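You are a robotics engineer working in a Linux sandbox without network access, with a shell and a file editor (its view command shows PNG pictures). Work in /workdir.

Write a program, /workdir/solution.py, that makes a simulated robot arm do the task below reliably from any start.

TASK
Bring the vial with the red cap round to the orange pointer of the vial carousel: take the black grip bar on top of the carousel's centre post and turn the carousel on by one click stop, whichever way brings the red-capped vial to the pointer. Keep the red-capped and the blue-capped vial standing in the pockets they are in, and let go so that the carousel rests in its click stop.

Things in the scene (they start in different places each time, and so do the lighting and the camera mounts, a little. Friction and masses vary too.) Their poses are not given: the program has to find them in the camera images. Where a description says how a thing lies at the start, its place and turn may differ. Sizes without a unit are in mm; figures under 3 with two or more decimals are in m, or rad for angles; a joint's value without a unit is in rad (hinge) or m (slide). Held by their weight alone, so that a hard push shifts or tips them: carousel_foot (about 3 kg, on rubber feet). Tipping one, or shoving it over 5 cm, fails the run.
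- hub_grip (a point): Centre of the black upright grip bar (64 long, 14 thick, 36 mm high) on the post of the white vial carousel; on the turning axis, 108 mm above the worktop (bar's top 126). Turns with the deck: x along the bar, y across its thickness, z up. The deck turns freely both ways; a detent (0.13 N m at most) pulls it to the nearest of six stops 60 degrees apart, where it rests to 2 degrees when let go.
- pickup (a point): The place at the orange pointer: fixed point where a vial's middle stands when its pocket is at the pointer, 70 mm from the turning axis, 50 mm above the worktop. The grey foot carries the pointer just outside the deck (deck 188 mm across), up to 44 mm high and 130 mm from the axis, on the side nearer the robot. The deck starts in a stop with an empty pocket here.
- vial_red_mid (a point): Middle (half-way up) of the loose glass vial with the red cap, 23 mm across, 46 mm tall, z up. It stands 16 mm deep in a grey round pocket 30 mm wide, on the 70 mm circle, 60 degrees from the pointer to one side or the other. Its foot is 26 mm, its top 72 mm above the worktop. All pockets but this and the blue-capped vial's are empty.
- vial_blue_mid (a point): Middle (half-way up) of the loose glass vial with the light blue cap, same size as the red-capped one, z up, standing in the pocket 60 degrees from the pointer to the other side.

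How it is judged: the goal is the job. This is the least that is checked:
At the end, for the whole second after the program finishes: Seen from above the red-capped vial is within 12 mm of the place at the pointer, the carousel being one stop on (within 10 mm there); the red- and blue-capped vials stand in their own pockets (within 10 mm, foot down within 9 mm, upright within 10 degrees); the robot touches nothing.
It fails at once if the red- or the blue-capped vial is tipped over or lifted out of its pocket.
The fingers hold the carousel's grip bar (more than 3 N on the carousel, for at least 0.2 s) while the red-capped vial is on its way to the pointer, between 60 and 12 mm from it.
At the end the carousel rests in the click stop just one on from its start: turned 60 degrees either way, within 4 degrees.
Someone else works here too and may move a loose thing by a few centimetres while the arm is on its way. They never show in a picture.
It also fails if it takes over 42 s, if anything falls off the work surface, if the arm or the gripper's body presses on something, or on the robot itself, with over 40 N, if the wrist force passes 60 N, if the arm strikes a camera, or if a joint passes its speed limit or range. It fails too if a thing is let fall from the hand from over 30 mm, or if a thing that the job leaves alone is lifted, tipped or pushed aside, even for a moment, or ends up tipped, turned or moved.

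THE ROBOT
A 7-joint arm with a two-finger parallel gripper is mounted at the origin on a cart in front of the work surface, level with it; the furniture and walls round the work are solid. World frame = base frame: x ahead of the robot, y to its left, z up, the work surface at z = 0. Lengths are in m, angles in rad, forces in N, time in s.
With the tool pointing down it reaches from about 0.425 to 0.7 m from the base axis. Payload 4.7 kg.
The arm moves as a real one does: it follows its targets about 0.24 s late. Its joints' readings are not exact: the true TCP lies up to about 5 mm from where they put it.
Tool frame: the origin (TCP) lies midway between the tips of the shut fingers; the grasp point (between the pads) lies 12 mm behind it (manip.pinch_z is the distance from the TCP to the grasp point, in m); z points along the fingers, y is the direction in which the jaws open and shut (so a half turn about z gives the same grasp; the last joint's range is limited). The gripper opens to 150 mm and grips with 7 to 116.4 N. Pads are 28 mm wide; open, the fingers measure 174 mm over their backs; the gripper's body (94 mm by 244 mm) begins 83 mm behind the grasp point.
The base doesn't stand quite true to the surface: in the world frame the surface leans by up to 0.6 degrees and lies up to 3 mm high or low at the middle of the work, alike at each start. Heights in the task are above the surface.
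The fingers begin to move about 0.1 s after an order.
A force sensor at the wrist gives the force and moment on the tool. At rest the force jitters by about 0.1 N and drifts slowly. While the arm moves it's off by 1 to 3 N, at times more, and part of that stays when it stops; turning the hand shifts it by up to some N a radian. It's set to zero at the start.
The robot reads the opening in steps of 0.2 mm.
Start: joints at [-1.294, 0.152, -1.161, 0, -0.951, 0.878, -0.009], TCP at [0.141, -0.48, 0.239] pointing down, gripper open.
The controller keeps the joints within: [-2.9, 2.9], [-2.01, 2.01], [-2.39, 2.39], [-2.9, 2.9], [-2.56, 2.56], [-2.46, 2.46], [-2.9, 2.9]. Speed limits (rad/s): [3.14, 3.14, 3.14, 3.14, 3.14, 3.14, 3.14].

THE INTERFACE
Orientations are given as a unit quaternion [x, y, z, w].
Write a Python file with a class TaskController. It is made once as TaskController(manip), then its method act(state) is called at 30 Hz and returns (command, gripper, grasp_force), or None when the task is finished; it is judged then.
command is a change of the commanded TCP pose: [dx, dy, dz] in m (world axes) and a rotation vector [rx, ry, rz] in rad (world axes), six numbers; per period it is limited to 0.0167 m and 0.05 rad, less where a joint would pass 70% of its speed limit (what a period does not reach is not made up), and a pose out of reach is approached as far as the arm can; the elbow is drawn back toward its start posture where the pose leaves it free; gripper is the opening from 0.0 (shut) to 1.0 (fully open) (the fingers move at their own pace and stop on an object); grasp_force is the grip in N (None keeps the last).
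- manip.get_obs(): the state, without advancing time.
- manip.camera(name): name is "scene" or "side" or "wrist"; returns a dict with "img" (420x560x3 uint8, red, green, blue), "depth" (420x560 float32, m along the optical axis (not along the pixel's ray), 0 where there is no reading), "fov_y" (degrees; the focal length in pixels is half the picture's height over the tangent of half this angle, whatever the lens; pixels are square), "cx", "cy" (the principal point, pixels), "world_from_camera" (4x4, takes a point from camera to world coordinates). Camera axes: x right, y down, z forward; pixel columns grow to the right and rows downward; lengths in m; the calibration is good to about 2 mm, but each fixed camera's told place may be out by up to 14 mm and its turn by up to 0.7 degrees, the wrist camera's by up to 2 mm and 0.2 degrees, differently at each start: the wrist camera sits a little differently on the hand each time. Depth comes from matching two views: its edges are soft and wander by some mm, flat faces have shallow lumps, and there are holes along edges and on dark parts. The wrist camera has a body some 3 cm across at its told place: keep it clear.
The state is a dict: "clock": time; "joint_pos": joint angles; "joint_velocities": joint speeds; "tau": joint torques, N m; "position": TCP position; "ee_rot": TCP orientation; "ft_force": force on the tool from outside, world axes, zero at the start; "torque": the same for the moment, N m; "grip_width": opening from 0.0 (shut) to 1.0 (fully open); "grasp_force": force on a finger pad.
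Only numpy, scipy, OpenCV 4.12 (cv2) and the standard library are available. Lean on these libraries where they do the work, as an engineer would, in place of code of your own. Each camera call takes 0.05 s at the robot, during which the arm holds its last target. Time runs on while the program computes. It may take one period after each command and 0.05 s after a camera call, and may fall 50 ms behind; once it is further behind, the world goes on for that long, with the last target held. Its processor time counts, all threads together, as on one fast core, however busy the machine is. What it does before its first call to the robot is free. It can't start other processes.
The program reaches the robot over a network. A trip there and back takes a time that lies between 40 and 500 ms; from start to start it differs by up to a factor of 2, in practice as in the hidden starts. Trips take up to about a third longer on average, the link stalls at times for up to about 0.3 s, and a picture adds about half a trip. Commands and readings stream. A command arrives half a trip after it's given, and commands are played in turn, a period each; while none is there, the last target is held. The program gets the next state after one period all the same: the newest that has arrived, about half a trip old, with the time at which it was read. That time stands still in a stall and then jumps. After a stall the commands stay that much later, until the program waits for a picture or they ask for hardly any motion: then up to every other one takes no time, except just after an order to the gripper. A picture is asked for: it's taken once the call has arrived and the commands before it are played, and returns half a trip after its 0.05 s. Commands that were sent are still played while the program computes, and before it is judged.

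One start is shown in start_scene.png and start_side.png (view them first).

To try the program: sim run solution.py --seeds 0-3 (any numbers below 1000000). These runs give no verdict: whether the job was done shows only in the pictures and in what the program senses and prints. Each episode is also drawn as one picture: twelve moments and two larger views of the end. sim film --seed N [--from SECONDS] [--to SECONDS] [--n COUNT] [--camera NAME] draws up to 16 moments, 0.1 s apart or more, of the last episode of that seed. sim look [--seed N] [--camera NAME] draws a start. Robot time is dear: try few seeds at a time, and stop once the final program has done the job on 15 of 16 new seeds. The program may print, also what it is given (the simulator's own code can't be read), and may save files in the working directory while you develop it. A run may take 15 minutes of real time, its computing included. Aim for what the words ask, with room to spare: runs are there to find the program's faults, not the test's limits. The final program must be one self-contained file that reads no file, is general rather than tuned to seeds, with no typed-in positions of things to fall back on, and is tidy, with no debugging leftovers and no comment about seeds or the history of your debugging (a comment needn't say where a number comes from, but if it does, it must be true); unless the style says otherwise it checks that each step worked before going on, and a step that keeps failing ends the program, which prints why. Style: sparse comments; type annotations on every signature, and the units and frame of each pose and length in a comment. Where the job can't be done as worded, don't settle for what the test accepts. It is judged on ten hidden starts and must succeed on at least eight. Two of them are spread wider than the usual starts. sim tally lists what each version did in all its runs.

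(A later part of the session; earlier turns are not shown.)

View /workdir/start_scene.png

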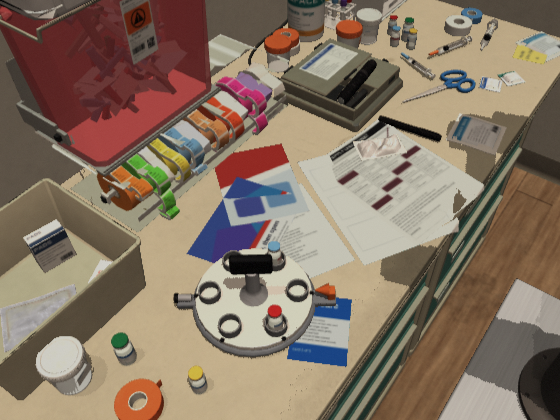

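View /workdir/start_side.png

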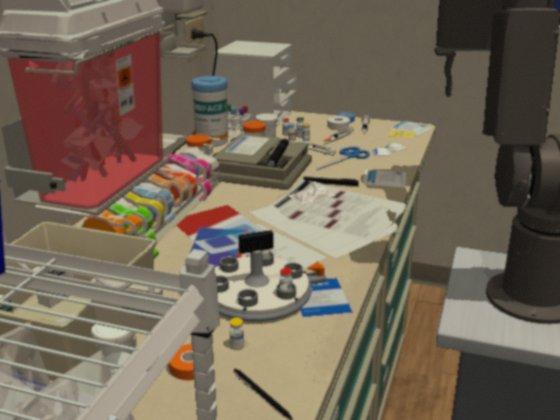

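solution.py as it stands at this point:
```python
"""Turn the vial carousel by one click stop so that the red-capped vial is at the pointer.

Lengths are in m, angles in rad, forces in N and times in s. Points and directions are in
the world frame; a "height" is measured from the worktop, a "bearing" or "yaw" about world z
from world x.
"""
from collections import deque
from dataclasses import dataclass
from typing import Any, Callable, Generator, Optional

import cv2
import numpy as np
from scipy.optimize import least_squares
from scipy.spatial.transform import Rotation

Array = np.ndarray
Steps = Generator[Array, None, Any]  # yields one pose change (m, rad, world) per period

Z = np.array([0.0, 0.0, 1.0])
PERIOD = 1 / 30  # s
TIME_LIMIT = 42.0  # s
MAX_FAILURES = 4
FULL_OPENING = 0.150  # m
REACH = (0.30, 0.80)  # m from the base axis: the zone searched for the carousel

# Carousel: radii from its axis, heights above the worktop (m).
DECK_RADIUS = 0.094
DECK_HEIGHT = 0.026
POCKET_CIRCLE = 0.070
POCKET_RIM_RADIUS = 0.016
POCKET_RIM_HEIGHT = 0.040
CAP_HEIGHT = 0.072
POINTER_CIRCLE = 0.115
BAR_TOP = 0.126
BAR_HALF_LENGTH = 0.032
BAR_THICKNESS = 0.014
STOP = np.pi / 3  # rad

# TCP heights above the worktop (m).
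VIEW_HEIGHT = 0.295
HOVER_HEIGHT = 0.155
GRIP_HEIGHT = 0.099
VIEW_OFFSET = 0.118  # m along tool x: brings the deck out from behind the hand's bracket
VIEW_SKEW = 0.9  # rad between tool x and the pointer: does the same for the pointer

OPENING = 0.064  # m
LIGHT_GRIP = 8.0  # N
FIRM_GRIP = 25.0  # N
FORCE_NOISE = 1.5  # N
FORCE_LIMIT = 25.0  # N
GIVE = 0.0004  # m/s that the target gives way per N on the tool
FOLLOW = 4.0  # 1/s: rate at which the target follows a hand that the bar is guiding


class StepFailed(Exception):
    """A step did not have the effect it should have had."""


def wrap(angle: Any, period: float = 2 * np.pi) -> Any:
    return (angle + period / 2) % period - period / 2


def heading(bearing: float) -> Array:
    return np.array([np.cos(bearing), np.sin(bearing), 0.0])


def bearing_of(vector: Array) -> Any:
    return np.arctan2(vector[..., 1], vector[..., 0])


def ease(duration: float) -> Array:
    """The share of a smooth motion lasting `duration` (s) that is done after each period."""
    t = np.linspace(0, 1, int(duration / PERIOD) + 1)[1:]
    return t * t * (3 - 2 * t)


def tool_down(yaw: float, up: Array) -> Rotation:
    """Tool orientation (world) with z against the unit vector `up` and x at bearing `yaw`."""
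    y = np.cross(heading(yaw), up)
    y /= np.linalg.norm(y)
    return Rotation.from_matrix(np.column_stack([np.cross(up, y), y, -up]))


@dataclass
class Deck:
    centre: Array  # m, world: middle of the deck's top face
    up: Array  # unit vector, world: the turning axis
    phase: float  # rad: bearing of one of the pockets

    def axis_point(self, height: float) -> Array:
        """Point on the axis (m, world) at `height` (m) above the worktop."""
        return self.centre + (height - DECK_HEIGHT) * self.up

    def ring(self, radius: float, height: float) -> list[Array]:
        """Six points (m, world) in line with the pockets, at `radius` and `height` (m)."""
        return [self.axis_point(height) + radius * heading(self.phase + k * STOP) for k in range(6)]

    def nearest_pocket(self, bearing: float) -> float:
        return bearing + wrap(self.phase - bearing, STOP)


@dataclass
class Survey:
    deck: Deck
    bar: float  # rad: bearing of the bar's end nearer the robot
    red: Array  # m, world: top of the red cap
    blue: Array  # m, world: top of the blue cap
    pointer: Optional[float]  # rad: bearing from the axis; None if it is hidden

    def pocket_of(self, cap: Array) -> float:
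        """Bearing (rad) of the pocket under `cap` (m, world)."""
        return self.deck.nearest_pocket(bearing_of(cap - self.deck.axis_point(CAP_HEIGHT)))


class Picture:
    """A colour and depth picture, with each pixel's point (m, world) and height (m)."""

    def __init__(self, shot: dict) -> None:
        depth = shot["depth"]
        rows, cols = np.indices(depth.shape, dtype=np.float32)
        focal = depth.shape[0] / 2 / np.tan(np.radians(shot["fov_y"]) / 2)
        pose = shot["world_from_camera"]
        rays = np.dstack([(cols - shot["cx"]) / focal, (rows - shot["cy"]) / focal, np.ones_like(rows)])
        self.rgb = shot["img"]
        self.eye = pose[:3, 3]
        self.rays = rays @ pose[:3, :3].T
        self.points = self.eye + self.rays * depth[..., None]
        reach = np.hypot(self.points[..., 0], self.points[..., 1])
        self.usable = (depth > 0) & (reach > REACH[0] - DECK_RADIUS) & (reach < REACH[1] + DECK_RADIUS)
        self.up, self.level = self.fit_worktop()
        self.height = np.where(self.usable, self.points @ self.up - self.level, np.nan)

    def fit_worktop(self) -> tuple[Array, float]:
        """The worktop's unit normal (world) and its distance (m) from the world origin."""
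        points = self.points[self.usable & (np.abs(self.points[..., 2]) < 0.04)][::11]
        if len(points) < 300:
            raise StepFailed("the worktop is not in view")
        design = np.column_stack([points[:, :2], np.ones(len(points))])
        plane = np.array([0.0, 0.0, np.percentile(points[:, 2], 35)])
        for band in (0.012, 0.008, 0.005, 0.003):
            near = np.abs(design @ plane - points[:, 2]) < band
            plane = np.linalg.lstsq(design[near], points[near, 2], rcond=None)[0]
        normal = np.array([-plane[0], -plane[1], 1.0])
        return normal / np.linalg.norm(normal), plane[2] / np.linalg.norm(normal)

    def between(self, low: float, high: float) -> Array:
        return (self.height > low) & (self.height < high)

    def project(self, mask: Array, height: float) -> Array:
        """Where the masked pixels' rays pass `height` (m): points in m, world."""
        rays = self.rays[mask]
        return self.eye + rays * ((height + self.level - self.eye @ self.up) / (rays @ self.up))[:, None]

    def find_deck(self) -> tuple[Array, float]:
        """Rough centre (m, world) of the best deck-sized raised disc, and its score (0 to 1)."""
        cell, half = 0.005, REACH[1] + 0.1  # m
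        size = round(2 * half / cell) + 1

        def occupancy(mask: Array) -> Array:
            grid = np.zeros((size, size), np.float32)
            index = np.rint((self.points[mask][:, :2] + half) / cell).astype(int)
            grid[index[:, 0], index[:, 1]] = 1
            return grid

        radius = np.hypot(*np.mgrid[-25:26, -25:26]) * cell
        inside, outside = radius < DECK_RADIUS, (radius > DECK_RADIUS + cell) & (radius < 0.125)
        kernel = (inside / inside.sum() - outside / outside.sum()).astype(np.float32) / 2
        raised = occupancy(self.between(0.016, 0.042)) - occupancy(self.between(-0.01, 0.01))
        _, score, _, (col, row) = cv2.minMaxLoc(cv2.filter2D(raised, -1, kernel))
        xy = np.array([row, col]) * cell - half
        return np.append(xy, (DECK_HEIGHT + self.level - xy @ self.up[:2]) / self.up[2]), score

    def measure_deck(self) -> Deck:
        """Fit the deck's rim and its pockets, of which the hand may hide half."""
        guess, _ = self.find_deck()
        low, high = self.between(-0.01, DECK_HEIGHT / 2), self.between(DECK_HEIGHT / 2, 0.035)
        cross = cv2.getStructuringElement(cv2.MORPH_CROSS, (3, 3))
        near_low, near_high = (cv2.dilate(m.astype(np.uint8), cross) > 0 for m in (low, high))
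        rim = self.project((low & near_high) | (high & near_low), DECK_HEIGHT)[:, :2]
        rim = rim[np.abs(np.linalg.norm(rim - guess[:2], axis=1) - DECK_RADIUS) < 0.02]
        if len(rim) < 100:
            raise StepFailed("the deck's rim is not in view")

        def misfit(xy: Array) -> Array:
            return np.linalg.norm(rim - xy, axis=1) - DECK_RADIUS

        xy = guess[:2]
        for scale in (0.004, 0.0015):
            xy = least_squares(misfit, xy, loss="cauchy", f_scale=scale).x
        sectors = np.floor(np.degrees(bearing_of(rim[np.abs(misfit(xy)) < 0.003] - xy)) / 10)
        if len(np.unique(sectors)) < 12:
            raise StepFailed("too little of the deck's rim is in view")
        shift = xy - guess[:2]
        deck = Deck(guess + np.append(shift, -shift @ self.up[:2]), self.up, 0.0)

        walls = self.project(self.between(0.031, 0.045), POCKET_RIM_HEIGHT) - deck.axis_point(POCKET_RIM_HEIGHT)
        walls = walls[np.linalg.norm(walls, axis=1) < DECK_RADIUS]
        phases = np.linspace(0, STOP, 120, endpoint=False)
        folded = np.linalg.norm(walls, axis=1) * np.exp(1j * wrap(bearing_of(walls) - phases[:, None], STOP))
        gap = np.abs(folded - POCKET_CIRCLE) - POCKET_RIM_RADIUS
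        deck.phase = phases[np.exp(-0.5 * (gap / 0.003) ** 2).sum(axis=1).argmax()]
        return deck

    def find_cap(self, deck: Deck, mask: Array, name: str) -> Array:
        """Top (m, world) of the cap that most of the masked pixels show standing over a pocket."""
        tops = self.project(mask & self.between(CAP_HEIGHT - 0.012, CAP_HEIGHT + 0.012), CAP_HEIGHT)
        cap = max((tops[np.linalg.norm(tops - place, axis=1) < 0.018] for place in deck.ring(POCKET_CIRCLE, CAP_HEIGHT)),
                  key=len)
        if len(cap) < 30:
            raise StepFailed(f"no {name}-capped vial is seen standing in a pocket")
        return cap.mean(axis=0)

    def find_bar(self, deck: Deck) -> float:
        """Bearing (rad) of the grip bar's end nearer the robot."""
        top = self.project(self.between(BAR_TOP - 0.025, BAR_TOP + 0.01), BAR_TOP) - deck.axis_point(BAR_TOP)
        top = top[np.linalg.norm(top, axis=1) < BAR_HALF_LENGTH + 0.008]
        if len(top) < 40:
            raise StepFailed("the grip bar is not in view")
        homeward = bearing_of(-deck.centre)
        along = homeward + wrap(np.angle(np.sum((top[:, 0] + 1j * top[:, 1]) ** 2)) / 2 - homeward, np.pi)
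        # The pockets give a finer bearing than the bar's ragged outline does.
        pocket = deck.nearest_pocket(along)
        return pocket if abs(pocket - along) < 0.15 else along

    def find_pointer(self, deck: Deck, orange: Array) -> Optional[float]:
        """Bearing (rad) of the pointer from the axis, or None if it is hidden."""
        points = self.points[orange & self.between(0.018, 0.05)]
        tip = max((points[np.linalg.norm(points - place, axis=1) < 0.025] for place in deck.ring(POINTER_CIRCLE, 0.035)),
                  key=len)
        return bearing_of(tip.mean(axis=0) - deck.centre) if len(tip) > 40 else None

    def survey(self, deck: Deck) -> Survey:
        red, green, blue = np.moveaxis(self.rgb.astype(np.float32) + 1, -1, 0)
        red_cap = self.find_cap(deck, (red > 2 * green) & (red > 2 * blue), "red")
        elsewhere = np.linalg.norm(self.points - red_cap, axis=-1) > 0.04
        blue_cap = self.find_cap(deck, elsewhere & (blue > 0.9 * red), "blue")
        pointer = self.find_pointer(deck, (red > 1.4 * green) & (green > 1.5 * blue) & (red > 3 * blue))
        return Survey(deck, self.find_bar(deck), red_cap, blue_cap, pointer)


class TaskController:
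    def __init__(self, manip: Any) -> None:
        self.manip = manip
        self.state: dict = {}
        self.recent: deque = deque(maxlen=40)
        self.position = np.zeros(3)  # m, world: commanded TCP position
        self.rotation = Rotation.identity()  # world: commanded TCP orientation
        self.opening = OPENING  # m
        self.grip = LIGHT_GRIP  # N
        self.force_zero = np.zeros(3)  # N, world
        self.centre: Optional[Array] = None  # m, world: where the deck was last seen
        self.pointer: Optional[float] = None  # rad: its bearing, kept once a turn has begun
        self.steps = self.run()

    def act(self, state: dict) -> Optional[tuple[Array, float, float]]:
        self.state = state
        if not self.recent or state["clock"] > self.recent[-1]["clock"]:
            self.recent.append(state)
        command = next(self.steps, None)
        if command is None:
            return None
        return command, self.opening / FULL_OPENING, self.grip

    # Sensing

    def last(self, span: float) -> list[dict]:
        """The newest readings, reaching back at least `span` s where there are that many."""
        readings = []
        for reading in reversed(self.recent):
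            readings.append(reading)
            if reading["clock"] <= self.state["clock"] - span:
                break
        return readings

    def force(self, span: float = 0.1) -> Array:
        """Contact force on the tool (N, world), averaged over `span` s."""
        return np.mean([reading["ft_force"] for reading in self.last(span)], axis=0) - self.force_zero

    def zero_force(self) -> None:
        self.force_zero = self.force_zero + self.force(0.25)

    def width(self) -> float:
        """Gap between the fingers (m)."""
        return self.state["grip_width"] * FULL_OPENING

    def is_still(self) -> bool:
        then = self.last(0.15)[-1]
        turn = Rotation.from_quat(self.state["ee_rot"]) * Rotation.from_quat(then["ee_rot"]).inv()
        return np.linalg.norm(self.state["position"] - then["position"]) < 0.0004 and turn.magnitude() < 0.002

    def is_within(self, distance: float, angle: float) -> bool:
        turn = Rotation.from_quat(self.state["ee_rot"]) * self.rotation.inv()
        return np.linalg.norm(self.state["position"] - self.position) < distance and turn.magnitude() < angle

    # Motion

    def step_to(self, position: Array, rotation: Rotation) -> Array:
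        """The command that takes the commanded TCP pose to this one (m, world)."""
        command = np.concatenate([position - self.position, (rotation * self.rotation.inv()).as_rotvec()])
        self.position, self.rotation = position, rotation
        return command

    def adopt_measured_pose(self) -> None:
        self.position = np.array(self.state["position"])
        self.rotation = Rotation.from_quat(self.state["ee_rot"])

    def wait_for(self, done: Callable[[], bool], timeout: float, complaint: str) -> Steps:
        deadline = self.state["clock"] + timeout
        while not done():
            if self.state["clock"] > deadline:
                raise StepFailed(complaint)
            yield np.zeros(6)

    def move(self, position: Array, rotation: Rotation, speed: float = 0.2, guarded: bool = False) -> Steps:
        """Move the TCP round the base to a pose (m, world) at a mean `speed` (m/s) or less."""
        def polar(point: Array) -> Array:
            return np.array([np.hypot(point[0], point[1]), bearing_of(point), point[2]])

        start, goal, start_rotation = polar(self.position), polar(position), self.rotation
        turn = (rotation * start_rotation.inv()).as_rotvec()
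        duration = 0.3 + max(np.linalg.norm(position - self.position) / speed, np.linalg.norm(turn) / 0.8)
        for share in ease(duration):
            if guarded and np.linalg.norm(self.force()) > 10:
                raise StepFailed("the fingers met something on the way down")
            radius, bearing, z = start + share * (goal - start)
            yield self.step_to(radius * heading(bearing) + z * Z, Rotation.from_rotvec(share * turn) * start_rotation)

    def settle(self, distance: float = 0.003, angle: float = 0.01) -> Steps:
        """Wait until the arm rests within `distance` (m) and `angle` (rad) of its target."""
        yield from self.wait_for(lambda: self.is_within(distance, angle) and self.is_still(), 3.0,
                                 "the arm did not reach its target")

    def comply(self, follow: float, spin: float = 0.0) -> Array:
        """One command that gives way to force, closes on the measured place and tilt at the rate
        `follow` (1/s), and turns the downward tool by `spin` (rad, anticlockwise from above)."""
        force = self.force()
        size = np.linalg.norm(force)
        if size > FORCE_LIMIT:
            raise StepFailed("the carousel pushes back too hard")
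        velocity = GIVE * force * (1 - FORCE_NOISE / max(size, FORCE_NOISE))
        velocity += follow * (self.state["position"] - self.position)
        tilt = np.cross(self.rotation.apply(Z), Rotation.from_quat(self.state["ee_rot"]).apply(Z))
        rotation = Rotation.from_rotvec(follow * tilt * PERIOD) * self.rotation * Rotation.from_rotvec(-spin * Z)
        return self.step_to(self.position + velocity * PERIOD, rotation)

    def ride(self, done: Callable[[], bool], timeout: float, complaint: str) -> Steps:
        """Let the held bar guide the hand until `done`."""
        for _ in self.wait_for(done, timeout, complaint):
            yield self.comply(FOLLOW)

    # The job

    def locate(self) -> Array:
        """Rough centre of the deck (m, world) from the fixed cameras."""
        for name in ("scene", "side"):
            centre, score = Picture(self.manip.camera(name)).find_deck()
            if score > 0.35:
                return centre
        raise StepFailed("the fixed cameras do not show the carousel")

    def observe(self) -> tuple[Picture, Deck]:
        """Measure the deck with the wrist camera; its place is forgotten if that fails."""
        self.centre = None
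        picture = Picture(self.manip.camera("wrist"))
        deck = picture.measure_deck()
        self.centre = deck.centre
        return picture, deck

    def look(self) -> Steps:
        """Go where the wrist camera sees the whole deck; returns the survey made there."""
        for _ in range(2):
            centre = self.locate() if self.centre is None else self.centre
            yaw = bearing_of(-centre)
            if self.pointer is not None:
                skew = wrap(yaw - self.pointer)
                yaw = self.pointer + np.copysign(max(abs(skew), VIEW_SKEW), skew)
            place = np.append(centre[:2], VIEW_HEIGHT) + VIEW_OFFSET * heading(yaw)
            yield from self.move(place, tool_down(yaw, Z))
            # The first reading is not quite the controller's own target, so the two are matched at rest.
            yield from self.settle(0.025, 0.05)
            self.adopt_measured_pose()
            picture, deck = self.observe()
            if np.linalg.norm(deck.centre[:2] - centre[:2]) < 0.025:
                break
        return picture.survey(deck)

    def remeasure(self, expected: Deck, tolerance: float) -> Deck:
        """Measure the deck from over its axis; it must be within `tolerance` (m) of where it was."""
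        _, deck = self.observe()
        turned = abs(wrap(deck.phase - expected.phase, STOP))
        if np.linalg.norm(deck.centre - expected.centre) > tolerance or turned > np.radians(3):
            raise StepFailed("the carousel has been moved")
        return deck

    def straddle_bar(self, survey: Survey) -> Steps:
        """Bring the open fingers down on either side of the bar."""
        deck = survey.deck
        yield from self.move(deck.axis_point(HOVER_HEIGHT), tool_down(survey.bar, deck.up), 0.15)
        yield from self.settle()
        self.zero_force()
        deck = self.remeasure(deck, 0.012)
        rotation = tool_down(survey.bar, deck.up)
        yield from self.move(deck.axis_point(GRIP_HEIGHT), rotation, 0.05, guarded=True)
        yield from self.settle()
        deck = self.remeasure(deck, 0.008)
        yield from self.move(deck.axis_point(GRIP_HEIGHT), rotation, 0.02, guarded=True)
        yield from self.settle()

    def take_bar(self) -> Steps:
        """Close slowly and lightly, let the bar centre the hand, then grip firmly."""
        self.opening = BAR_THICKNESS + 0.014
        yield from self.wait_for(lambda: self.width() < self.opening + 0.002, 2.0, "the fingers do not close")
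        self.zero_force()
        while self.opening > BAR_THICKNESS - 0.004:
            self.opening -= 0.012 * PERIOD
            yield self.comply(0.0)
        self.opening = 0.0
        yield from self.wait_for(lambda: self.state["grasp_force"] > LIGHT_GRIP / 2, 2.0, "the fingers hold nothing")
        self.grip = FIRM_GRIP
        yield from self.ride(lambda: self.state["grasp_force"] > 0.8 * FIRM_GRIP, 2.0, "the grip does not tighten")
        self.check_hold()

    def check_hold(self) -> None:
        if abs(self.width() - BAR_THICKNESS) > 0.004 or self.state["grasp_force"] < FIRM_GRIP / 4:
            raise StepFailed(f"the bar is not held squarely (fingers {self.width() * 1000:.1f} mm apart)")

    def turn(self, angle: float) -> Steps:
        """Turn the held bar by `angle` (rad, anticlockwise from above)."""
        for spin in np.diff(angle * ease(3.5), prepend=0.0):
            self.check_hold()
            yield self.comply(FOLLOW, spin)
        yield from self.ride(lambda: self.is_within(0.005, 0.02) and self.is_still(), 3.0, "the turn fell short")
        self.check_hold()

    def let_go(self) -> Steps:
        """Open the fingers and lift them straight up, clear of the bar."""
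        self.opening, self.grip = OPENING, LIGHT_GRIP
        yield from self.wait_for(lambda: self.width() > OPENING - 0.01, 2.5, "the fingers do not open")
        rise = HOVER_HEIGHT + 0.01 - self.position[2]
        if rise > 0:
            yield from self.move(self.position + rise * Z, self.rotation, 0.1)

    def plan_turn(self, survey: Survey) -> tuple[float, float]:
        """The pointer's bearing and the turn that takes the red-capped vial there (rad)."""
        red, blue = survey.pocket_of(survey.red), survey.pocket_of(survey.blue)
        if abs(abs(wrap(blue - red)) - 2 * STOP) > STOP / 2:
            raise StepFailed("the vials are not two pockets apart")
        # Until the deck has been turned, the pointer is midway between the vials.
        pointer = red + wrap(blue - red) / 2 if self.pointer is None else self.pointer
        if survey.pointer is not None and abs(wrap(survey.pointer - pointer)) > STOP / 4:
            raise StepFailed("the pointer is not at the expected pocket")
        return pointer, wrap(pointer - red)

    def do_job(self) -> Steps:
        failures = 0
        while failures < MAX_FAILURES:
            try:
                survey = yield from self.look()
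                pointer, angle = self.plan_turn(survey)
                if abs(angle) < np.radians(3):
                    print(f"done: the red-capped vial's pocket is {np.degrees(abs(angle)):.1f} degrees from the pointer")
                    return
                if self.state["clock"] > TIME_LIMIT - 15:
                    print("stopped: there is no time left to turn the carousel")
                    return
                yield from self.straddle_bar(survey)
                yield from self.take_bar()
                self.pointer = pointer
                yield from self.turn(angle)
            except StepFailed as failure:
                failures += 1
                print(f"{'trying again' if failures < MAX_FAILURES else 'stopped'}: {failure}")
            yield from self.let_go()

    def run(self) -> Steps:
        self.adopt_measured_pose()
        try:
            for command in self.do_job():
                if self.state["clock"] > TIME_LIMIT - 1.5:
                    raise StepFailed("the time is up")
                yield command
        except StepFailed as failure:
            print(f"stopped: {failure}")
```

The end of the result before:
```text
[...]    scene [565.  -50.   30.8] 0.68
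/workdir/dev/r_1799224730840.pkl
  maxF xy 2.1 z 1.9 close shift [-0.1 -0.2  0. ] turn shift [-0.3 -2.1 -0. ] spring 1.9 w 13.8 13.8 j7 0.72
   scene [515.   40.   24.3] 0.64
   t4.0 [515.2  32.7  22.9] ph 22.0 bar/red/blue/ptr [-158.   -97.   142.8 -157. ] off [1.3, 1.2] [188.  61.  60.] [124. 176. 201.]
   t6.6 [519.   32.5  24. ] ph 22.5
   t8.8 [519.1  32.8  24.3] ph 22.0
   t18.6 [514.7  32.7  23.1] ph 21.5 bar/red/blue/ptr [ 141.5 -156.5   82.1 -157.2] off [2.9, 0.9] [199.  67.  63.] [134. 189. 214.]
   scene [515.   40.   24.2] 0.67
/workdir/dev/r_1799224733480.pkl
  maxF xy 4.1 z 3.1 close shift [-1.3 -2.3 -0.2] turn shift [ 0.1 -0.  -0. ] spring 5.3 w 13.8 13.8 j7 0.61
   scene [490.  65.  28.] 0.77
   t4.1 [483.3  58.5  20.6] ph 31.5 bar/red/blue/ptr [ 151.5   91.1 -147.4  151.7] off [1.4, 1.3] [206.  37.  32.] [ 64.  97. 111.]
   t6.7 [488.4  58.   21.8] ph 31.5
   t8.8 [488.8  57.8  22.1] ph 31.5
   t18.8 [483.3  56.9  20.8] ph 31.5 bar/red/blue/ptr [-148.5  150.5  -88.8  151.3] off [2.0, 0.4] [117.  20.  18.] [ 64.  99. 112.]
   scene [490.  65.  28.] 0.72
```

```bash
cd /workdir; sed -i 's/(red > 2 \* green) \& (red > 2 \* blue), "red"/(red > 1.5 * green) \& (red > 1.5 * blue), "red"/' solution.py; grep -n '"red")' solution.py
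cat > dev/fault_a.py <<'E'

_L=TaskController
class TaskController(_L):
    # scene picture off by 55 mm toward the robot; then the survey off by 35 mm, as if moved after it
    def locate(s):
        c=super().locate();print('locate',c);return c+[-.05,.025,0]
    n=0
    def straddle_bar(s,survey):
        s.n+=1
        if s.n==1: survey.deck.centre=survey.deck.centre+[.025,-.025,0]
        return super().straddle_bar(survey)
E
cat > dev/fault_b.py <<'E'

_L=TaskController
class TaskController(_L):
    # let go a third of the way through the first turn
    k=0
    def check_hold(s):
        s.k+=1
        if s.k==50: raise StepFailed('injected mid-turn failure')
        super().check_hold()
E
cat solution.py dev/wrap_tail.py dev/fault_a.py > dev/fa.py; cat solution.py dev/wrap_tail.py dev/fault_b.py > dev/fb.py
(sim run dev/fa.py --seeds 10; sim run dev/fb.py --seeds 11) | tee dev/out.txt; python3 dev/summ.py $(grep -o '/workdir/dev/r_.*pkl' dev/out.txt)
cd dev; python3 - <<'E'
import sys;sys.path.insert(0,'..')
from solution import *
import pickle,glob
def second(p):
    P=Picture(p);c,s=P.find_deck()
    P.height[np.linalg.norm(P.points[...,:2]-c[:2],axis=-1)<.15]=np.nan
    return round(s,2),round(P.find_deck()[1],2)
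print([second(pickle.load(open(f,'rb'))[n]) for f in sorted(glob.glob('p0_*')) for n in ('scene','side')])
print([second(pickle.load(open(f,'rb'))[1][0]) for f in sorted(glob.glob('r_*'))])
E
```

```text
234:        red_cap = self.find_cap(deck, (red > 1.5 * green) & (red > 1.5 * blue), "red")
seed 10: ran (26.61 s, 0.1 s of it while the program computed)
  peaks (forces smoothed over 0.04 s; joint_speed as a share of its limit): {'wrist_N': 7.5, 'joint_speed': 0.23}
  printed:
    locate [0.49       0.065      0.02801966]
    trying again: the carousel has been moved
    done: the red-capped vial's pocket is 0.0 degrees from the pointer
    /workdir/dev/r_1799224841702.pkl
seed 10 drawn, picture: /workdir/pics/film_17_10.png
1 run
seed 11: ran (35.21 s, 0.35 s of it while the program computed)
  peaks (forces smoothed over 0.04 s; joint_speed as a share of its limit): {'wrist_N': 4.54, 'joint_speed': 0.34}
  printed:
    trying again: injected mid-turn failure
    done: the red-capped vial's pocket is 0.5 degrees from the pointer
    /workdir/dev/r_1799224936266.pkl
seed 11 drawn, picture: /workdir/pics/film_18_11.png
1 run
/workdir/dev/r_1799224841702.pkl
  maxF xy 5.7 z 3.1 close shift [-1.4 -2.3 -0.2] turn shift [ 0.   0.3 -0. ] spring 6.0 w 13.8 13.8 j7 0.61
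   scene [490.  65.  28.] 0.77
   t4.0 [480.4  58.6  20.4] ph 32.0 bar/red/blue/ptr [ 152.    88.4 -146.3  151.1] off [4.5, 3.1] [208.  37.  33.] [131. 193. 213.]
   t5.3 [483.8  58.   20.7] ph 31.5 bar/red/blue/ptr [ 151.5   91.2 -148.2  151.5] off [1.6, 0.5] [208.  37.  33.] [ 65.  99. 112.]
   t7.8 [489.5  57.1  22. ] ph 33.5
   t10.4 [483.7  58.1  20.7] ph 31.5 bar/red/blue/ptr [ 151.5   91.2 -148.   151.6] off [1.5, 0.8] [209.  37.  33.] [ 64.5  99.  112. ]
   t12.9 [488.6  57.7  21.8] ph 31.5
   t15.1 [488.9  57.8  22.1] ph 31.5
   t24.9 [483.6  57.6  20.8] ph 31.5 bar/red/blue/ptr [-148.5  151.2  -88.7  151.7] off [1.7, 0.7] [117.  20.  18.] [ 64.  99. 112.]
   scene [490.   65.   28.1] 0.71
/workdir/dev/r_1799224936266.pkl
  maxF xy 1.5 z 1.0 close shift [ 0.   0.4 -0.7] turn shift [1.1 0.5 0.3] spring 0.9 w 13.8 14.0 j7 1.82
   scene [560.   55.   22.1] 0.76
   t4.3 [555.2  55.7  25.9] ph 21.5 bar/red/blue/ptr [ 141.5 -159.    79.9  141.5] off [1.4, 2.2] [181.  30.  28.] [102. 154. 182.]
   t6.9 [559.   57.1  25.9] ph 22.5
   t9.2 [559.6  57.4  25.7] ph 22.0
   t17.5 [555.8  55.8  26. ] ph 20.5 bar/red/blue/ptr [ 140.5 -160.2   79.3  141.7] off [1.6, 1.6] [181.  30.  28.] [103. 155. 183.]
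   t20.0 [558.9  57.4  25.9] ph 21.0
   t22.2 [559.4  57.4  25.6] ph 21.0
   t33.5 [555.7  55.8  26. ] ph 21.0 bar/red/blue/ptr [-99.  139.9  19.6 141.6] off [2.2, 1.7] [181.  30.  28.] [102. 155. 183.]
   scene [555.   60.   22.3] 0.68
[(0.66, 0.28), (0.58, 0.26), (0.68, 0.3), (0.47, 0.22), (0.79, 0.27), (0.38, 0.21), (0.72, 0.28), (0.56, 0.17)]
[(0.79, 0.31), (0.69, 0.28), (0.71, 0.29), (0.74, 0.29), (0.69, 0.28), (0.64, 0.26), (0.64, 0.27), (0.64, 0.26), (0.77, 0.28), (0.69, 0.28), (0.77, 0.28), (0.76, 0.29)]
```

View /workdir/pics/film_18_11.png

```bash
cd /workdir; sed -i 's/if score > 0.35:/if score > 0.4:/' solution.py; cat solution.py; awk 'length>120{print FILENAME": "FNR" "length}' solution.py
```

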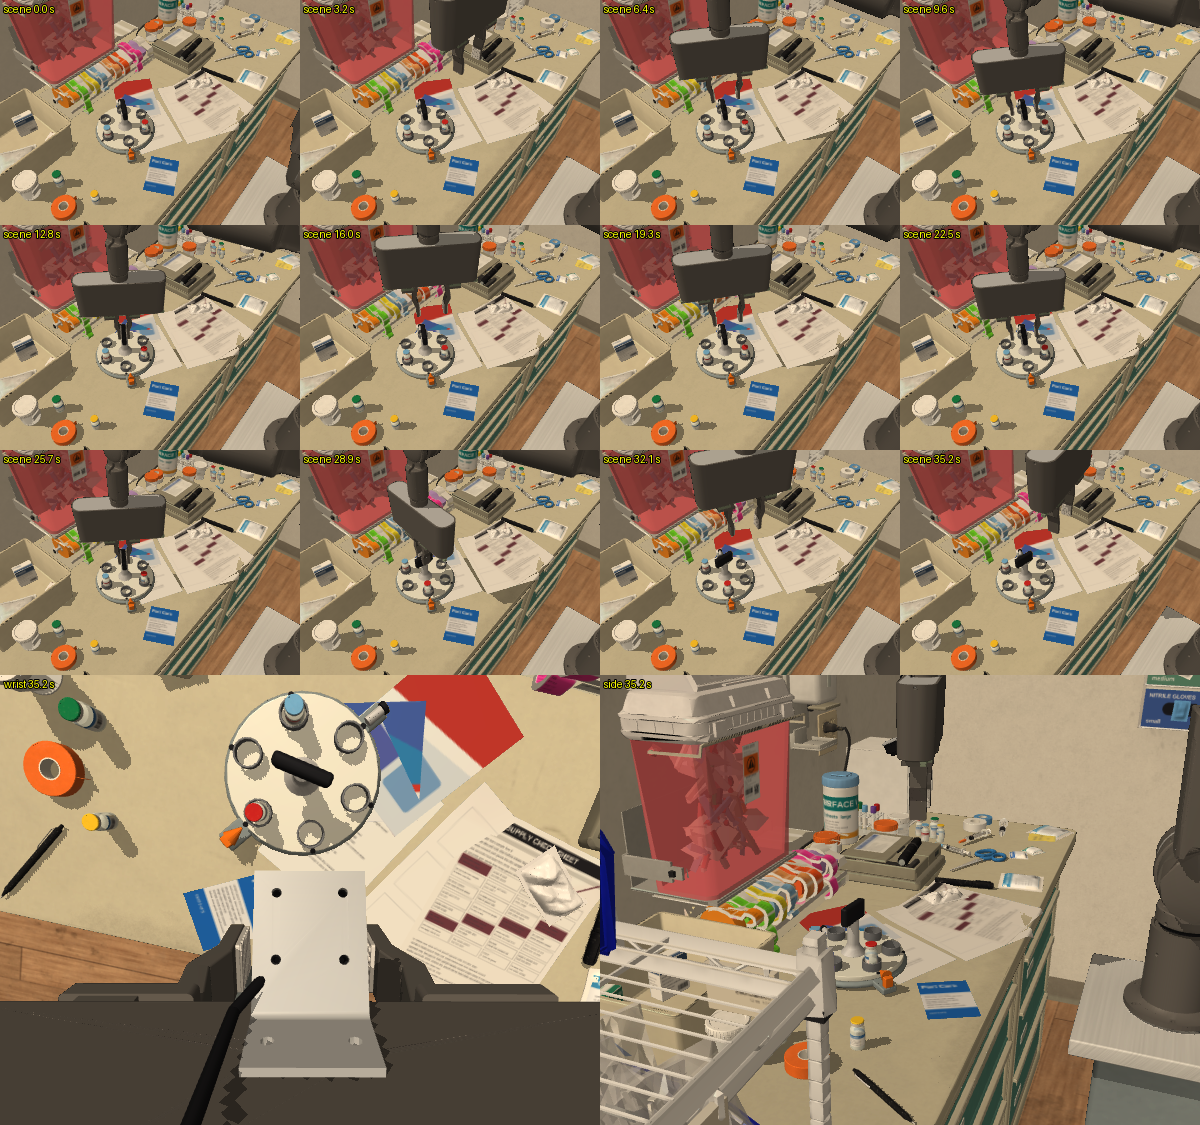

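```text
"""Turn the vial carousel by one click stop so that the red-capped vial is at the pointer.

Lengths are in m, angles in rad, forces in N and times in s. Points and directions are in
the world frame; a "height" is measured from the worktop, a "bearing" or "yaw" about world z
from world x.
"""
from collections import deque
from dataclasses import dataclass
from typing import Any, Callable, Generator, Optional

import cv2
import numpy as np
from scipy.optimize import least_squares
from scipy.spatial.transform import Rotation

Array = np.ndarray
Steps = Generator[Array, None, Any]  # yields one pose change (m, rad, world) per period

Z = np.array([0.0, 0.0, 1.0])
PERIOD = 1 / 30  # s
TIME_LIMIT = 42.0  # s
MAX_FAILURES = 4
FULL_OPENING = 0.150  # m
REACH = (0.30, 0.80)  # m from the base axis: the zone searched for the carousel

# Carousel: radii from its axis, heights above the worktop (m).
DECK_RADIUS = 0.094
DECK_HEIGHT = 0.026
POCKET_CIRCLE = 0.070
POCKET_RIM_RADIUS = 0.016
POCKET_RIM_HEIGHT = 0.040
CAP_HEIGHT = 0.072
POINTER_CIRCLE = 0.115
BAR_TOP = 0.126
BAR_HALF_LENGTH = 0.032
BAR_THICKNESS = 0.014
STOP = np.pi / 3  # rad

# TCP heights above the worktop (m).
VIEW_HEIGHT = 0.295
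HOVER_HEIGHT = 0.155
GRIP_HEIGHT = 0.099
VIEW_OFFSET = 0.118  # m along tool x: brings the deck out from behind the hand's bracket
VIEW_SKEW = 0.9  # rad between tool x and the pointer: does the same for the pointer

OPENING = 0.064  # m
LIGHT_GRIP = 8.0  # N
FIRM_GRIP = 25.0  # N
FORCE_NOISE = 1.5  # N
FORCE_LIMIT = 25.0  # N
GIVE = 0.0004  # m/s that the target gives way per N on the tool
FOLLOW = 4.0  # 1/s: rate at which the target follows a hand that the bar is guiding


class StepFailed(Exception):
    """A step did not have the effect it should have had."""


def wrap(angle: Any, period: float = 2 * np.pi) -> Any:
    return (angle + period / 2) % period - period / 2


def heading(bearing: float) -> Array:
    return np.array([np.cos(bearing), np.sin(bearing), 0.0])


def bearing_of(vector: Array) -> Any:
    return np.arctan2(vector[..., 1], vector[..., 0])


def ease(duration: float) -> Array:
    """The share of a smooth motion lasting `duration` (s) that is done after each period."""
    t = np.linspace(0, 1, int(duration / PERIOD) + 1)[1:]
    return t * t * (3 - 2 * t)


def tool_down(yaw: float, up: Array) -> Rotation:
    """Tool orientation (world) with z against the unit vector `up` and x at bearing `yaw`."""
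    y = np.cross(heading(yaw), up)
    y /= np.linalg.norm(y)
    return Rotation.from_matrix(np.column_stack([np.cross(up, y), y, -up]))


@dataclass
class Deck:
    centre: Array  # m, world: middle of the deck's top face
    up: Array  # unit vector, world: the turning axis
    phase: float  # rad: bearing of one of the pockets

    def axis_point(self, height: float) -> Array:
        """Point on the axis (m, world) at `height` (m) above the worktop."""
        return self.centre + (height - DECK_HEIGHT) * self.up

    def ring(self, radius: float, height: float) -> list[Array]:
        """Six points (m, world) in line with the pockets, at `radius` and `height` (m)."""
        return [self.axis_point(height) + radius * heading(self.phase + k * STOP) for k in range(6)]

    def nearest_pocket(self, bearing: float) -> float:
        return bearing + wrap(self.phase - bearing, STOP)


@dataclass
class Survey:
    deck: Deck
    bar: float  # rad: bearing of the bar's end nearer the robot
    red: Array  # m, world: top of the red cap
    blue: Array  # m, world: top of the blue cap
    pointer: Optional[float]  # rad: bearing from the axis; None if it is hidden

    def pocket_of(self, cap: Array) -> float:
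        """Bearing (rad) of the pocket under `cap` (m, world)."""
        return self.deck.nearest_pocket(bearing_of(cap - self.deck.axis_point(CAP_HEIGHT)))


class Picture:
    """A colour and depth picture, with each pixel's point (m, world) and height (m)."""

    def __init__(self, shot: dict) -> None:
        depth = shot["depth"]
        rows, cols = np.indices(depth.shape, dtype=np.float32)
        focal = depth.shape[0] / 2 / np.tan(np.radians(shot["fov_y"]) / 2)
        pose = shot["world_from_camera"]
        rays = np.dstack([(cols - shot["cx"]) / focal, (rows - shot["cy"]) / focal, np.ones_like(rows)])
        self.rgb = shot["img"]
        self.eye = pose[:3, 3]
        self.rays = rays @ pose[:3, :3].T
        self.points = self.eye + self.rays * depth[..., None]
        reach = np.hypot(self.points[..., 0], self.points[..., 1])
        self.usable = (depth > 0) & (reach > REACH[0] - DECK_RADIUS) & (reach < REACH[1] + DECK_RADIUS)
        self.up, self.level = self.fit_worktop()
        self.height = np.where(self.usable, self.points @ self.up - self.level, np.nan)

    def fit_worktop(self) -> tuple[Array, float]:
        """The worktop's unit normal (world) and its distance (m) from the world origin."""
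        points = self.points[self.usable & (np.abs(self.points[..., 2]) < 0.04)][::11]
        if len(points) < 300:
            raise StepFailed("the worktop is not in view")
        design = np.column_stack([points[:, :2], np.ones(len(points))])
        plane = np.array([0.0, 0.0, np.percentile(points[:, 2], 35)])
        for band in (0.012, 0.008, 0.005, 0.003):
            near = np.abs(design @ plane - points[:, 2]) < band
            plane = np.linalg.lstsq(design[near], points[near, 2], rcond=None)[0]
        normal = np.array([-plane[0], -plane[1], 1.0])
        return normal / np.linalg.norm(normal), plane[2] / np.linalg.norm(normal)

    def between(self, low: float, high: float) -> Array:
        return (self.height > low) & (self.height < high)

    def project(self, mask: Array, height: float) -> Array:
        """Where the masked pixels' rays pass `height` (m): points in m, world."""
        rays = self.rays[mask]
        return self.eye + rays * ((height + self.level - self.eye @ self.up) / (rays @ self.up))[:, None]

    def find_deck(self) -> tuple[Array, float]:
        """Rough centre (m, world) of the best deck-sized raised disc, and its score (0 to 1)."""
        cell, half = 0.005, REACH[1] + 0.1  # m
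        size = round(2 * half / cell) + 1

        def occupancy(mask: Array) -> Array:
            grid = np.zeros((size, size), np.float32)
            index = np.rint((self.points[mask][:, :2] + half) / cell).astype(int)
            grid[index[:, 0], index[:, 1]] = 1
            return grid

        radius = np.hypot(*np.mgrid[-25:26, -25:26]) * cell
        inside, outside = radius < DECK_RADIUS, (radius > DECK_RADIUS + cell) & (radius < 0.125)
        kernel = (inside / inside.sum() - outside / outside.sum()).astype(np.float32) / 2
        raised = occupancy(self.between(0.016, 0.042)) - occupancy(self.between(-0.01, 0.01))
        _, score, _, (col, row) = cv2.minMaxLoc(cv2.filter2D(raised, -1, kernel))
        xy = np.array([row, col]) * cell - half
        return np.append(xy, (DECK_HEIGHT + self.level - xy @ self.up[:2]) / self.up[2]), score

    def measure_deck(self) -> Deck:
        """Fit the deck's rim and its pockets, of which the hand may hide half."""
        guess, _ = self.find_deck()
        low, high = self.between(-0.01, DECK_HEIGHT / 2), self.between(DECK_HEIGHT / 2, 0.035)
        cross = cv2.getStructuringElement(cv2.MORPH_CROSS, (3, 3))
        near_low, near_high = (cv2.dilate(m.astype(np.uint8), cross) > 0 for m in (low, high))
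        rim = self.project((low & near_high) | (high & near_low), DECK_HEIGHT)[:, :2]
        rim = rim[np.abs(np.linalg.norm(rim - guess[:2], axis=1) - DECK_RADIUS) < 0.02]
        if len(rim) < 100:
            raise StepFailed("the deck's rim is not in view")

        def misfit(xy: Array) -> Array:
            return np.linalg.norm(rim - xy, axis=1) - DECK_RADIUS

        xy = guess[:2]
        for scale in (0.004, 0.0015):
            xy = least_squares(misfit, xy, loss="cauchy", f_scale=scale).x
        sectors = np.floor(np.degrees(bearing_of(rim[np.abs(misfit(xy)) < 0.003] - xy)) / 10)
        if len(np.unique(sectors)) < 12:
            raise StepFailed("too little of the deck's rim is in view")
        shift = xy - guess[:2]
        deck = Deck(guess + np.append(shift, -shift @ self.up[:2]), self.up, 0.0)

        walls = self.project(self.between(0.031, 0.045), POCKET_RIM_HEIGHT) - deck.axis_point(POCKET_RIM_HEIGHT)
        walls = walls[np.linalg.norm(walls, axis=1) < DECK_RADIUS]
        phases = np.linspace(0, STOP, 120, endpoint=False)
        folded = np.linalg.norm(walls, axis=1) * np.exp(1j * wrap(bearing_of(walls) - phases[:, None], STOP))
        gap = np.abs(folded - POCKET_CIRCLE) - POCKET_RIM_RADIUS
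        deck.phase = phases[np.exp(-0.5 * (gap / 0.003) ** 2).sum(axis=1).argmax()]
        return deck

    def find_cap(self, deck: Deck, mask: Array, name: str) -> Array:
        """Top (m, world) of the cap that most of the masked pixels show standing over a pocket."""
        tops = self.project(mask & self.between(CAP_HEIGHT - 0.012, CAP_HEIGHT + 0.012), CAP_HEIGHT)
        cap = max((tops[np.linalg.norm(tops - place, axis=1) < 0.018] for place in deck.ring(POCKET_CIRCLE, CAP_HEIGHT)),
                  key=len)
        if len(cap) < 30:
            raise StepFailed(f"no {name}-capped vial is seen standing in a pocket")
        return cap.mean(axis=0)

    def find_bar(self, deck: Deck) -> float:
        """Bearing (rad) of the grip bar's end nearer the robot."""
        top = self.project(self.between(BAR_TOP - 0.025, BAR_TOP + 0.01), BAR_TOP) - deck.axis_point(BAR_TOP)
        top = top[np.linalg.norm(top, axis=1) < BAR_HALF_LENGTH + 0.008]
        if len(top) < 40:
            raise StepFailed("the grip bar is not in view")
        homeward = bearing_of(-deck.centre)
        along = homeward + wrap(np.angle(np.sum((top[:, 0] + 1j * top[:, 1]) ** 2)) / 2 - homeward, np.pi)
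        # The pockets give a finer bearing than the bar's ragged outline does.
        pocket = deck.nearest_pocket(along)
        return pocket if abs(pocket - along) < 0.15 else along

    def find_pointer(self, deck: Deck, orange: Array) -> Optional[float]:
        """Bearing (rad) of the pointer from the axis, or None if it is hidden."""
        points = self.points[orange & self.between(0.018, 0.05)]
        tip = max((points[np.linalg.norm(points - place, axis=1) < 0.025] for place in deck.ring(POINTER_CIRCLE, 0.035)),
                  key=len)
        return bearing_of(tip.mean(axis=0) - deck.centre) if len(tip) > 40 else None

    def survey(self, deck: Deck) -> Survey:
        red, green, blue = np.moveaxis(self.rgb.astype(np.float32) + 1, -1, 0)
        red_cap = self.find_cap(deck, (red > 1.5 * green) & (red > 1.5 * blue), "red")
        elsewhere = np.linalg.norm(self.points - red_cap, axis=-1) > 0.04
        blue_cap = self.find_cap(deck, elsewhere & (blue > 0.9 * red), "blue")
        pointer = self.find_pointer(deck, (red > 1.4 * green) & (green > 1.5 * blue) & (red > 3 * blue))
        return Survey(deck, self.find_bar(deck), red_cap, blue_cap, pointer)


class TaskController:
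    def __init__(self, manip: Any) -> None:
        self.manip = manip
        self.state: dict = {}
        self.recent: deque = deque(maxlen=40)
        self.position = np.zeros(3)  # m, world: commanded TCP position
        self.rotation = Rotation.identity()  # world: commanded TCP orientation
        self.opening = OPENING  # m
        self.grip = LIGHT_GRIP  # N
        self.force_zero = np.zeros(3)  # N, world
        self.centre: Optional[Array] = None  # m, world: where the deck was last seen
        self.pointer: Optional[float] = None  # rad: its bearing, kept once a turn has begun
        self.steps = self.run()

    def act(self, state: dict) -> Optional[tuple[Array, float, float]]:
        self.state = state
        if not self.recent or state["clock"] > self.recent[-1]["clock"]:
            self.recent.append(state)
        command = next(self.steps, None)
        if command is None:
            return None
        return command, self.opening / FULL_OPENING, self.grip

    # Sensing

    def last(self, span: float) -> list[dict]:
        """The newest readings, reaching back at least `span` s where there are that many."""
        readings = []
        for reading in reversed(self.recent):
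            readings.append(reading)
            if reading["clock"] <= self.state["clock"] - span:
                break
        return readings

    def force(self, span: float = 0.1) -> Array:
        """Contact force on the tool (N, world), averaged over `span` s."""
        return np.mean([reading["ft_force"] for reading in self.last(span)], axis=0) - self.force_zero

    def zero_force(self) -> None:
        self.force_zero = self.force_zero + self.force(0.25)

    def width(self) -> float:
        """Gap between the fingers (m)."""
        return self.state["grip_width"] * FULL_OPENING

    def is_still(self) -> bool:
        then = self.last(0.15)[-1]
        turn = Rotation.from_quat(self.state["ee_rot"]) * Rotation.from_quat(then["ee_rot"]).inv()
        return np.linalg.norm(self.state["position"] - then["position"]) < 0.0004 and turn.magnitude() < 0.002

    def is_within(self, distance: float, angle: float) -> bool:
        turn = Rotation.from_quat(self.state["ee_rot"]) * self.rotation.inv()
        return np.linalg.norm(self.state["position"] - self.position) < distance and turn.magnitude() < angle

    # Motion

    def step_to(self, position: Array, rotation: Rotation) -> Array:
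        """The command that takes the commanded TCP pose to this one (m, world)."""
        command = np.concatenate([position - self.position, (rotation * self.rotation.inv()).as_rotvec()])
        self.position, self.rotation = position, rotation
        return command

    def adopt_measured_pose(self) -> None:
        self.position = np.array(self.state["position"])
        self.rotation = Rotation.from_quat(self.state["ee_rot"])

    def wait_for(self, done: Callable[[], bool], timeout: float, complaint: str) -> Steps:
        deadline = self.state["clock"] + timeout
        while not done():
            if self.state["clock"] > deadline:
                raise StepFailed(complaint)
            yield np.zeros(6)

    def move(self, position: Array, rotation: Rotation, speed: float = 0.2, guarded: bool = False) -> Steps:
        """Move the TCP round the base to a pose (m, world) at a mean `speed` (m/s) or less."""
        def polar(point: Array) -> Array:
            return np.array([np.hypot(point[0], point[1]), bearing_of(point), point[2]])

        start, goal, start_rotation = polar(self.position), polar(position), self.rotation
        turn = (rotation * start_rotation.inv()).as_rotvec()
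        duration = 0.3 + max(np.linalg.norm(position - self.position) / speed, np.linalg.norm(turn) / 0.8)
        for share in ease(duration):
            if guarded and np.linalg.norm(self.force()) > 10:
                raise StepFailed("the fingers met something on the way down")
            radius, bearing, z = start + share * (goal - start)
            yield self.step_to(radius * heading(bearing) + z * Z, Rotation.from_rotvec(share * turn) * start_rotation)

    def settle(self, distance: float = 0.003, angle: float = 0.01) -> Steps:
        """Wait until the arm rests within `distance` (m) and `angle` (rad) of its target."""
        yield from self.wait_for(lambda: self.is_within(distance, angle) and self.is_still(), 3.0,
                                 "the arm did not reach its target")

    def comply(self, follow: float, spin: float = 0.0) -> Array:
        """One command that gives way to force, closes on the measured place and tilt at the rate
        `follow` (1/s), and turns the downward tool by `spin` (rad, anticlockwise from above)."""
        force = self.force()
        size = np.linalg.norm(force)
        if size > FORCE_LIMIT:
            raise StepFailed("the carousel pushes back too hard")
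        velocity = GIVE * force * (1 - FORCE_NOISE / max(size, FORCE_NOISE))
        velocity += follow * (self.state["position"] - self.position)
        tilt = np.cross(self.rotation.apply(Z), Rotation.from_quat(self.state["ee_rot"]).apply(Z))
        rotation = Rotation.from_rotvec(follow * tilt * PERIOD) * self.rotation * Rotation.from_rotvec(-spin * Z)
        return self.step_to(self.position + velocity * PERIOD, rotation)

    def ride(self, done: Callable[[], bool], timeout: float, complaint: str) -> Steps:
        """Let the held bar guide the hand until `done`."""
        for _ in self.wait_for(done, timeout, complaint):
            yield self.comply(FOLLOW)

    # The job

    def locate(self) -> Array:
        """Rough centre of the deck (m, world) from the fixed cameras."""
        for name in ("scene", "side"):
            centre, score = Picture(self.manip.camera(name)).find_deck()
            if score > 0.4:
                return centre
        raise StepFailed("the fixed cameras do not show the carousel")

    def observe(self) -> tuple[Picture, Deck]:
        """Measure the deck with the wrist camera; its place is forgotten if that fails."""
        self.centre = None
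        picture = Picture(self.manip.camera("wrist"))
        deck = picture.measure_deck()
        self.centre = deck.centre
        return picture, deck

    def look(self) -> Steps:
        """Go where the wrist camera sees the whole deck; returns the survey made there."""
        for _ in range(2):
            centre = self.locate() if self.centre is None else self.centre
            yaw = bearing_of(-centre)
            if self.pointer is not None:
                skew = wrap(yaw - self.pointer)
                yaw = self.pointer + np.copysign(max(abs(skew), VIEW_SKEW), skew)
            place = np.append(centre[:2], VIEW_HEIGHT) + VIEW_OFFSET * heading(yaw)
            yield from self.move(place, tool_down(yaw, Z))
            # The first reading is not quite the controller's own target, so the two are matched at rest.
            yield from self.settle(0.025, 0.05)
            self.adopt_measured_pose()
            picture, deck = self.observe()
            if np.linalg.norm(deck.centre[:2] - centre[:2]) < 0.025:
                break
        return picture.survey(deck)

    def remeasure(self, expected: Deck, tolerance: float) -> Deck:
        """Measure the deck from over its axis; it must be within `tolerance` (m) of where it was."""
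        _, deck = self.observe()
        turned = abs(wrap(deck.phase - expected.phase, STOP))
        if np.linalg.norm(deck.centre - expected.centre) > tolerance or turned > np.radians(3):
            raise StepFailed("the carousel has been moved")
        return deck

    def straddle_bar(self, survey: Survey) -> Steps:
        """Bring the open fingers down on either side of the bar."""
        deck = survey.deck
        yield from self.move(deck.axis_point(HOVER_HEIGHT), tool_down(survey.bar, deck.up), 0.15)
        yield from self.settle()
        self.zero_force()
        deck = self.remeasure(deck, 0.012)
        rotation = tool_down(survey.bar, deck.up)
        yield from self.move(deck.axis_point(GRIP_HEIGHT), rotation, 0.05, guarded=True)
        yield from self.settle()
        deck = self.remeasure(deck, 0.008)
        yield from self.move(deck.axis_point(GRIP_HEIGHT), rotation, 0.02, guarded=True)
        yield from self.settle()

    def take_bar(self) -> Steps:
        """Close slowly and lightly, let the bar centre the hand, then grip firmly."""
        self.opening = BAR_THICKNESS + 0.014
        yield from self.wait_for(lambda: self.width() < self.opening + 0.002, 2.0, "the fingers do not close")
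        self.zero_force()
        while self.opening > BAR_THICKNESS - 0.004:
            self.opening -= 0.012 * PERIOD
            yield self.comply(0.0)
        self.opening = 0.0
        yield from self.wait_for(lambda: self.state["grasp_force"] > LIGHT_GRIP / 2, 2.0, "the fingers hold nothing")
        self.grip = FIRM_GRIP
        yield from self.ride(lambda: self.state["grasp_force"] > 0.8 * FIRM_GRIP, 2.0, "the grip does not tighten")
        self.check_hold()

    def check_hold(self) -> None:
        if abs(self.width() - BAR_THICKNESS) > 0.004 or self.state["grasp_force"] < FIRM_GRIP / 4:
            raise StepFailed(f"the bar is not held squarely (fingers {self.width() * 1000:.1f} mm apart)")

    def turn(self, angle: float) -> Steps:
        """Turn the held bar by `angle` (rad, anticlockwise from above)."""
        for spin in np.diff(angle * ease(3.5), prepend=0.0):
            self.check_hold()
            yield self.comply(FOLLOW, spin)
        yield from self.ride(lambda: self.is_within(0.005, 0.02) and self.is_still(), 3.0, "the turn fell short")
        self.check_hold()

    def let_go(self) -> Steps:
        """Open the fingers and lift them straight up, clear of the bar."""
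        self.opening, self.grip = OPENING, LIGHT_GRIP
        yield from self.wait_for(lambda: self.width() > OPENING - 0.01, 2.5, "the fingers do not open")
        rise = HOVER_HEIGHT + 0.01 - self.position[2]
        if rise > 0:
            yield from self.move(self.position + rise * Z, self.rotation, 0.1)

    def plan_turn(self, survey: Survey) -> tuple[float, float]:
        """The pointer's bearing and the turn that takes the red-capped vial there (rad)."""
        red, blue = survey.pocket_of(survey.red), survey.pocket_of(survey.blue)
        if abs(abs(wrap(blue - red)) - 2 * STOP) > STOP / 2:
            raise StepFailed("the vials are not two pockets apart")
        # Until the deck has been turned, the pointer is midway between the vials.
        pointer = red + wrap(blue - red) / 2 if self.pointer is None else self.pointer
        if survey.pointer is not None and abs(wrap(survey.pointer - pointer)) > STOP / 4:
            raise StepFailed("the pointer is not at the expected pocket")
        return pointer, wrap(pointer - red)

    def do_job(self) -> Steps:
        failures = 0
        while failures < MAX_FAILURES:
            try:
                survey = yield from self.look()
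                pointer, angle = self.plan_turn(survey)
                if abs(angle) < np.radians(3):
                    print(f"done: the red-capped vial's pocket is {np.degrees(abs(angle)):.1f} degrees from the pointer")
                    return
                if self.state["clock"] > TIME_LIMIT - 15:
                    print("stopped: there is no time left to turn the carousel")
                    return
                yield from self.straddle_bar(survey)
                yield from self.take_bar()
                self.pointer = pointer
                yield from self.turn(angle)
            except StepFailed as failure:
                failures += 1
                print(f"{'trying again' if failures < MAX_FAILURES else 'stopped'}: {failure}")
            yield from self.let_go()

    def run(self) -> Steps:
        self.adopt_measured_pose()
        try:
            for command in self.do_job():
                if self.state["clock"] > TIME_LIMIT - 1.5:
                    raise StepFailed("the time is up")
                yield command
        except StepFailed as failure:
            print(f"stopped: {failure}")
solution.py: 207 121
solution.py: 228 121
solution.py: 461 121
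```

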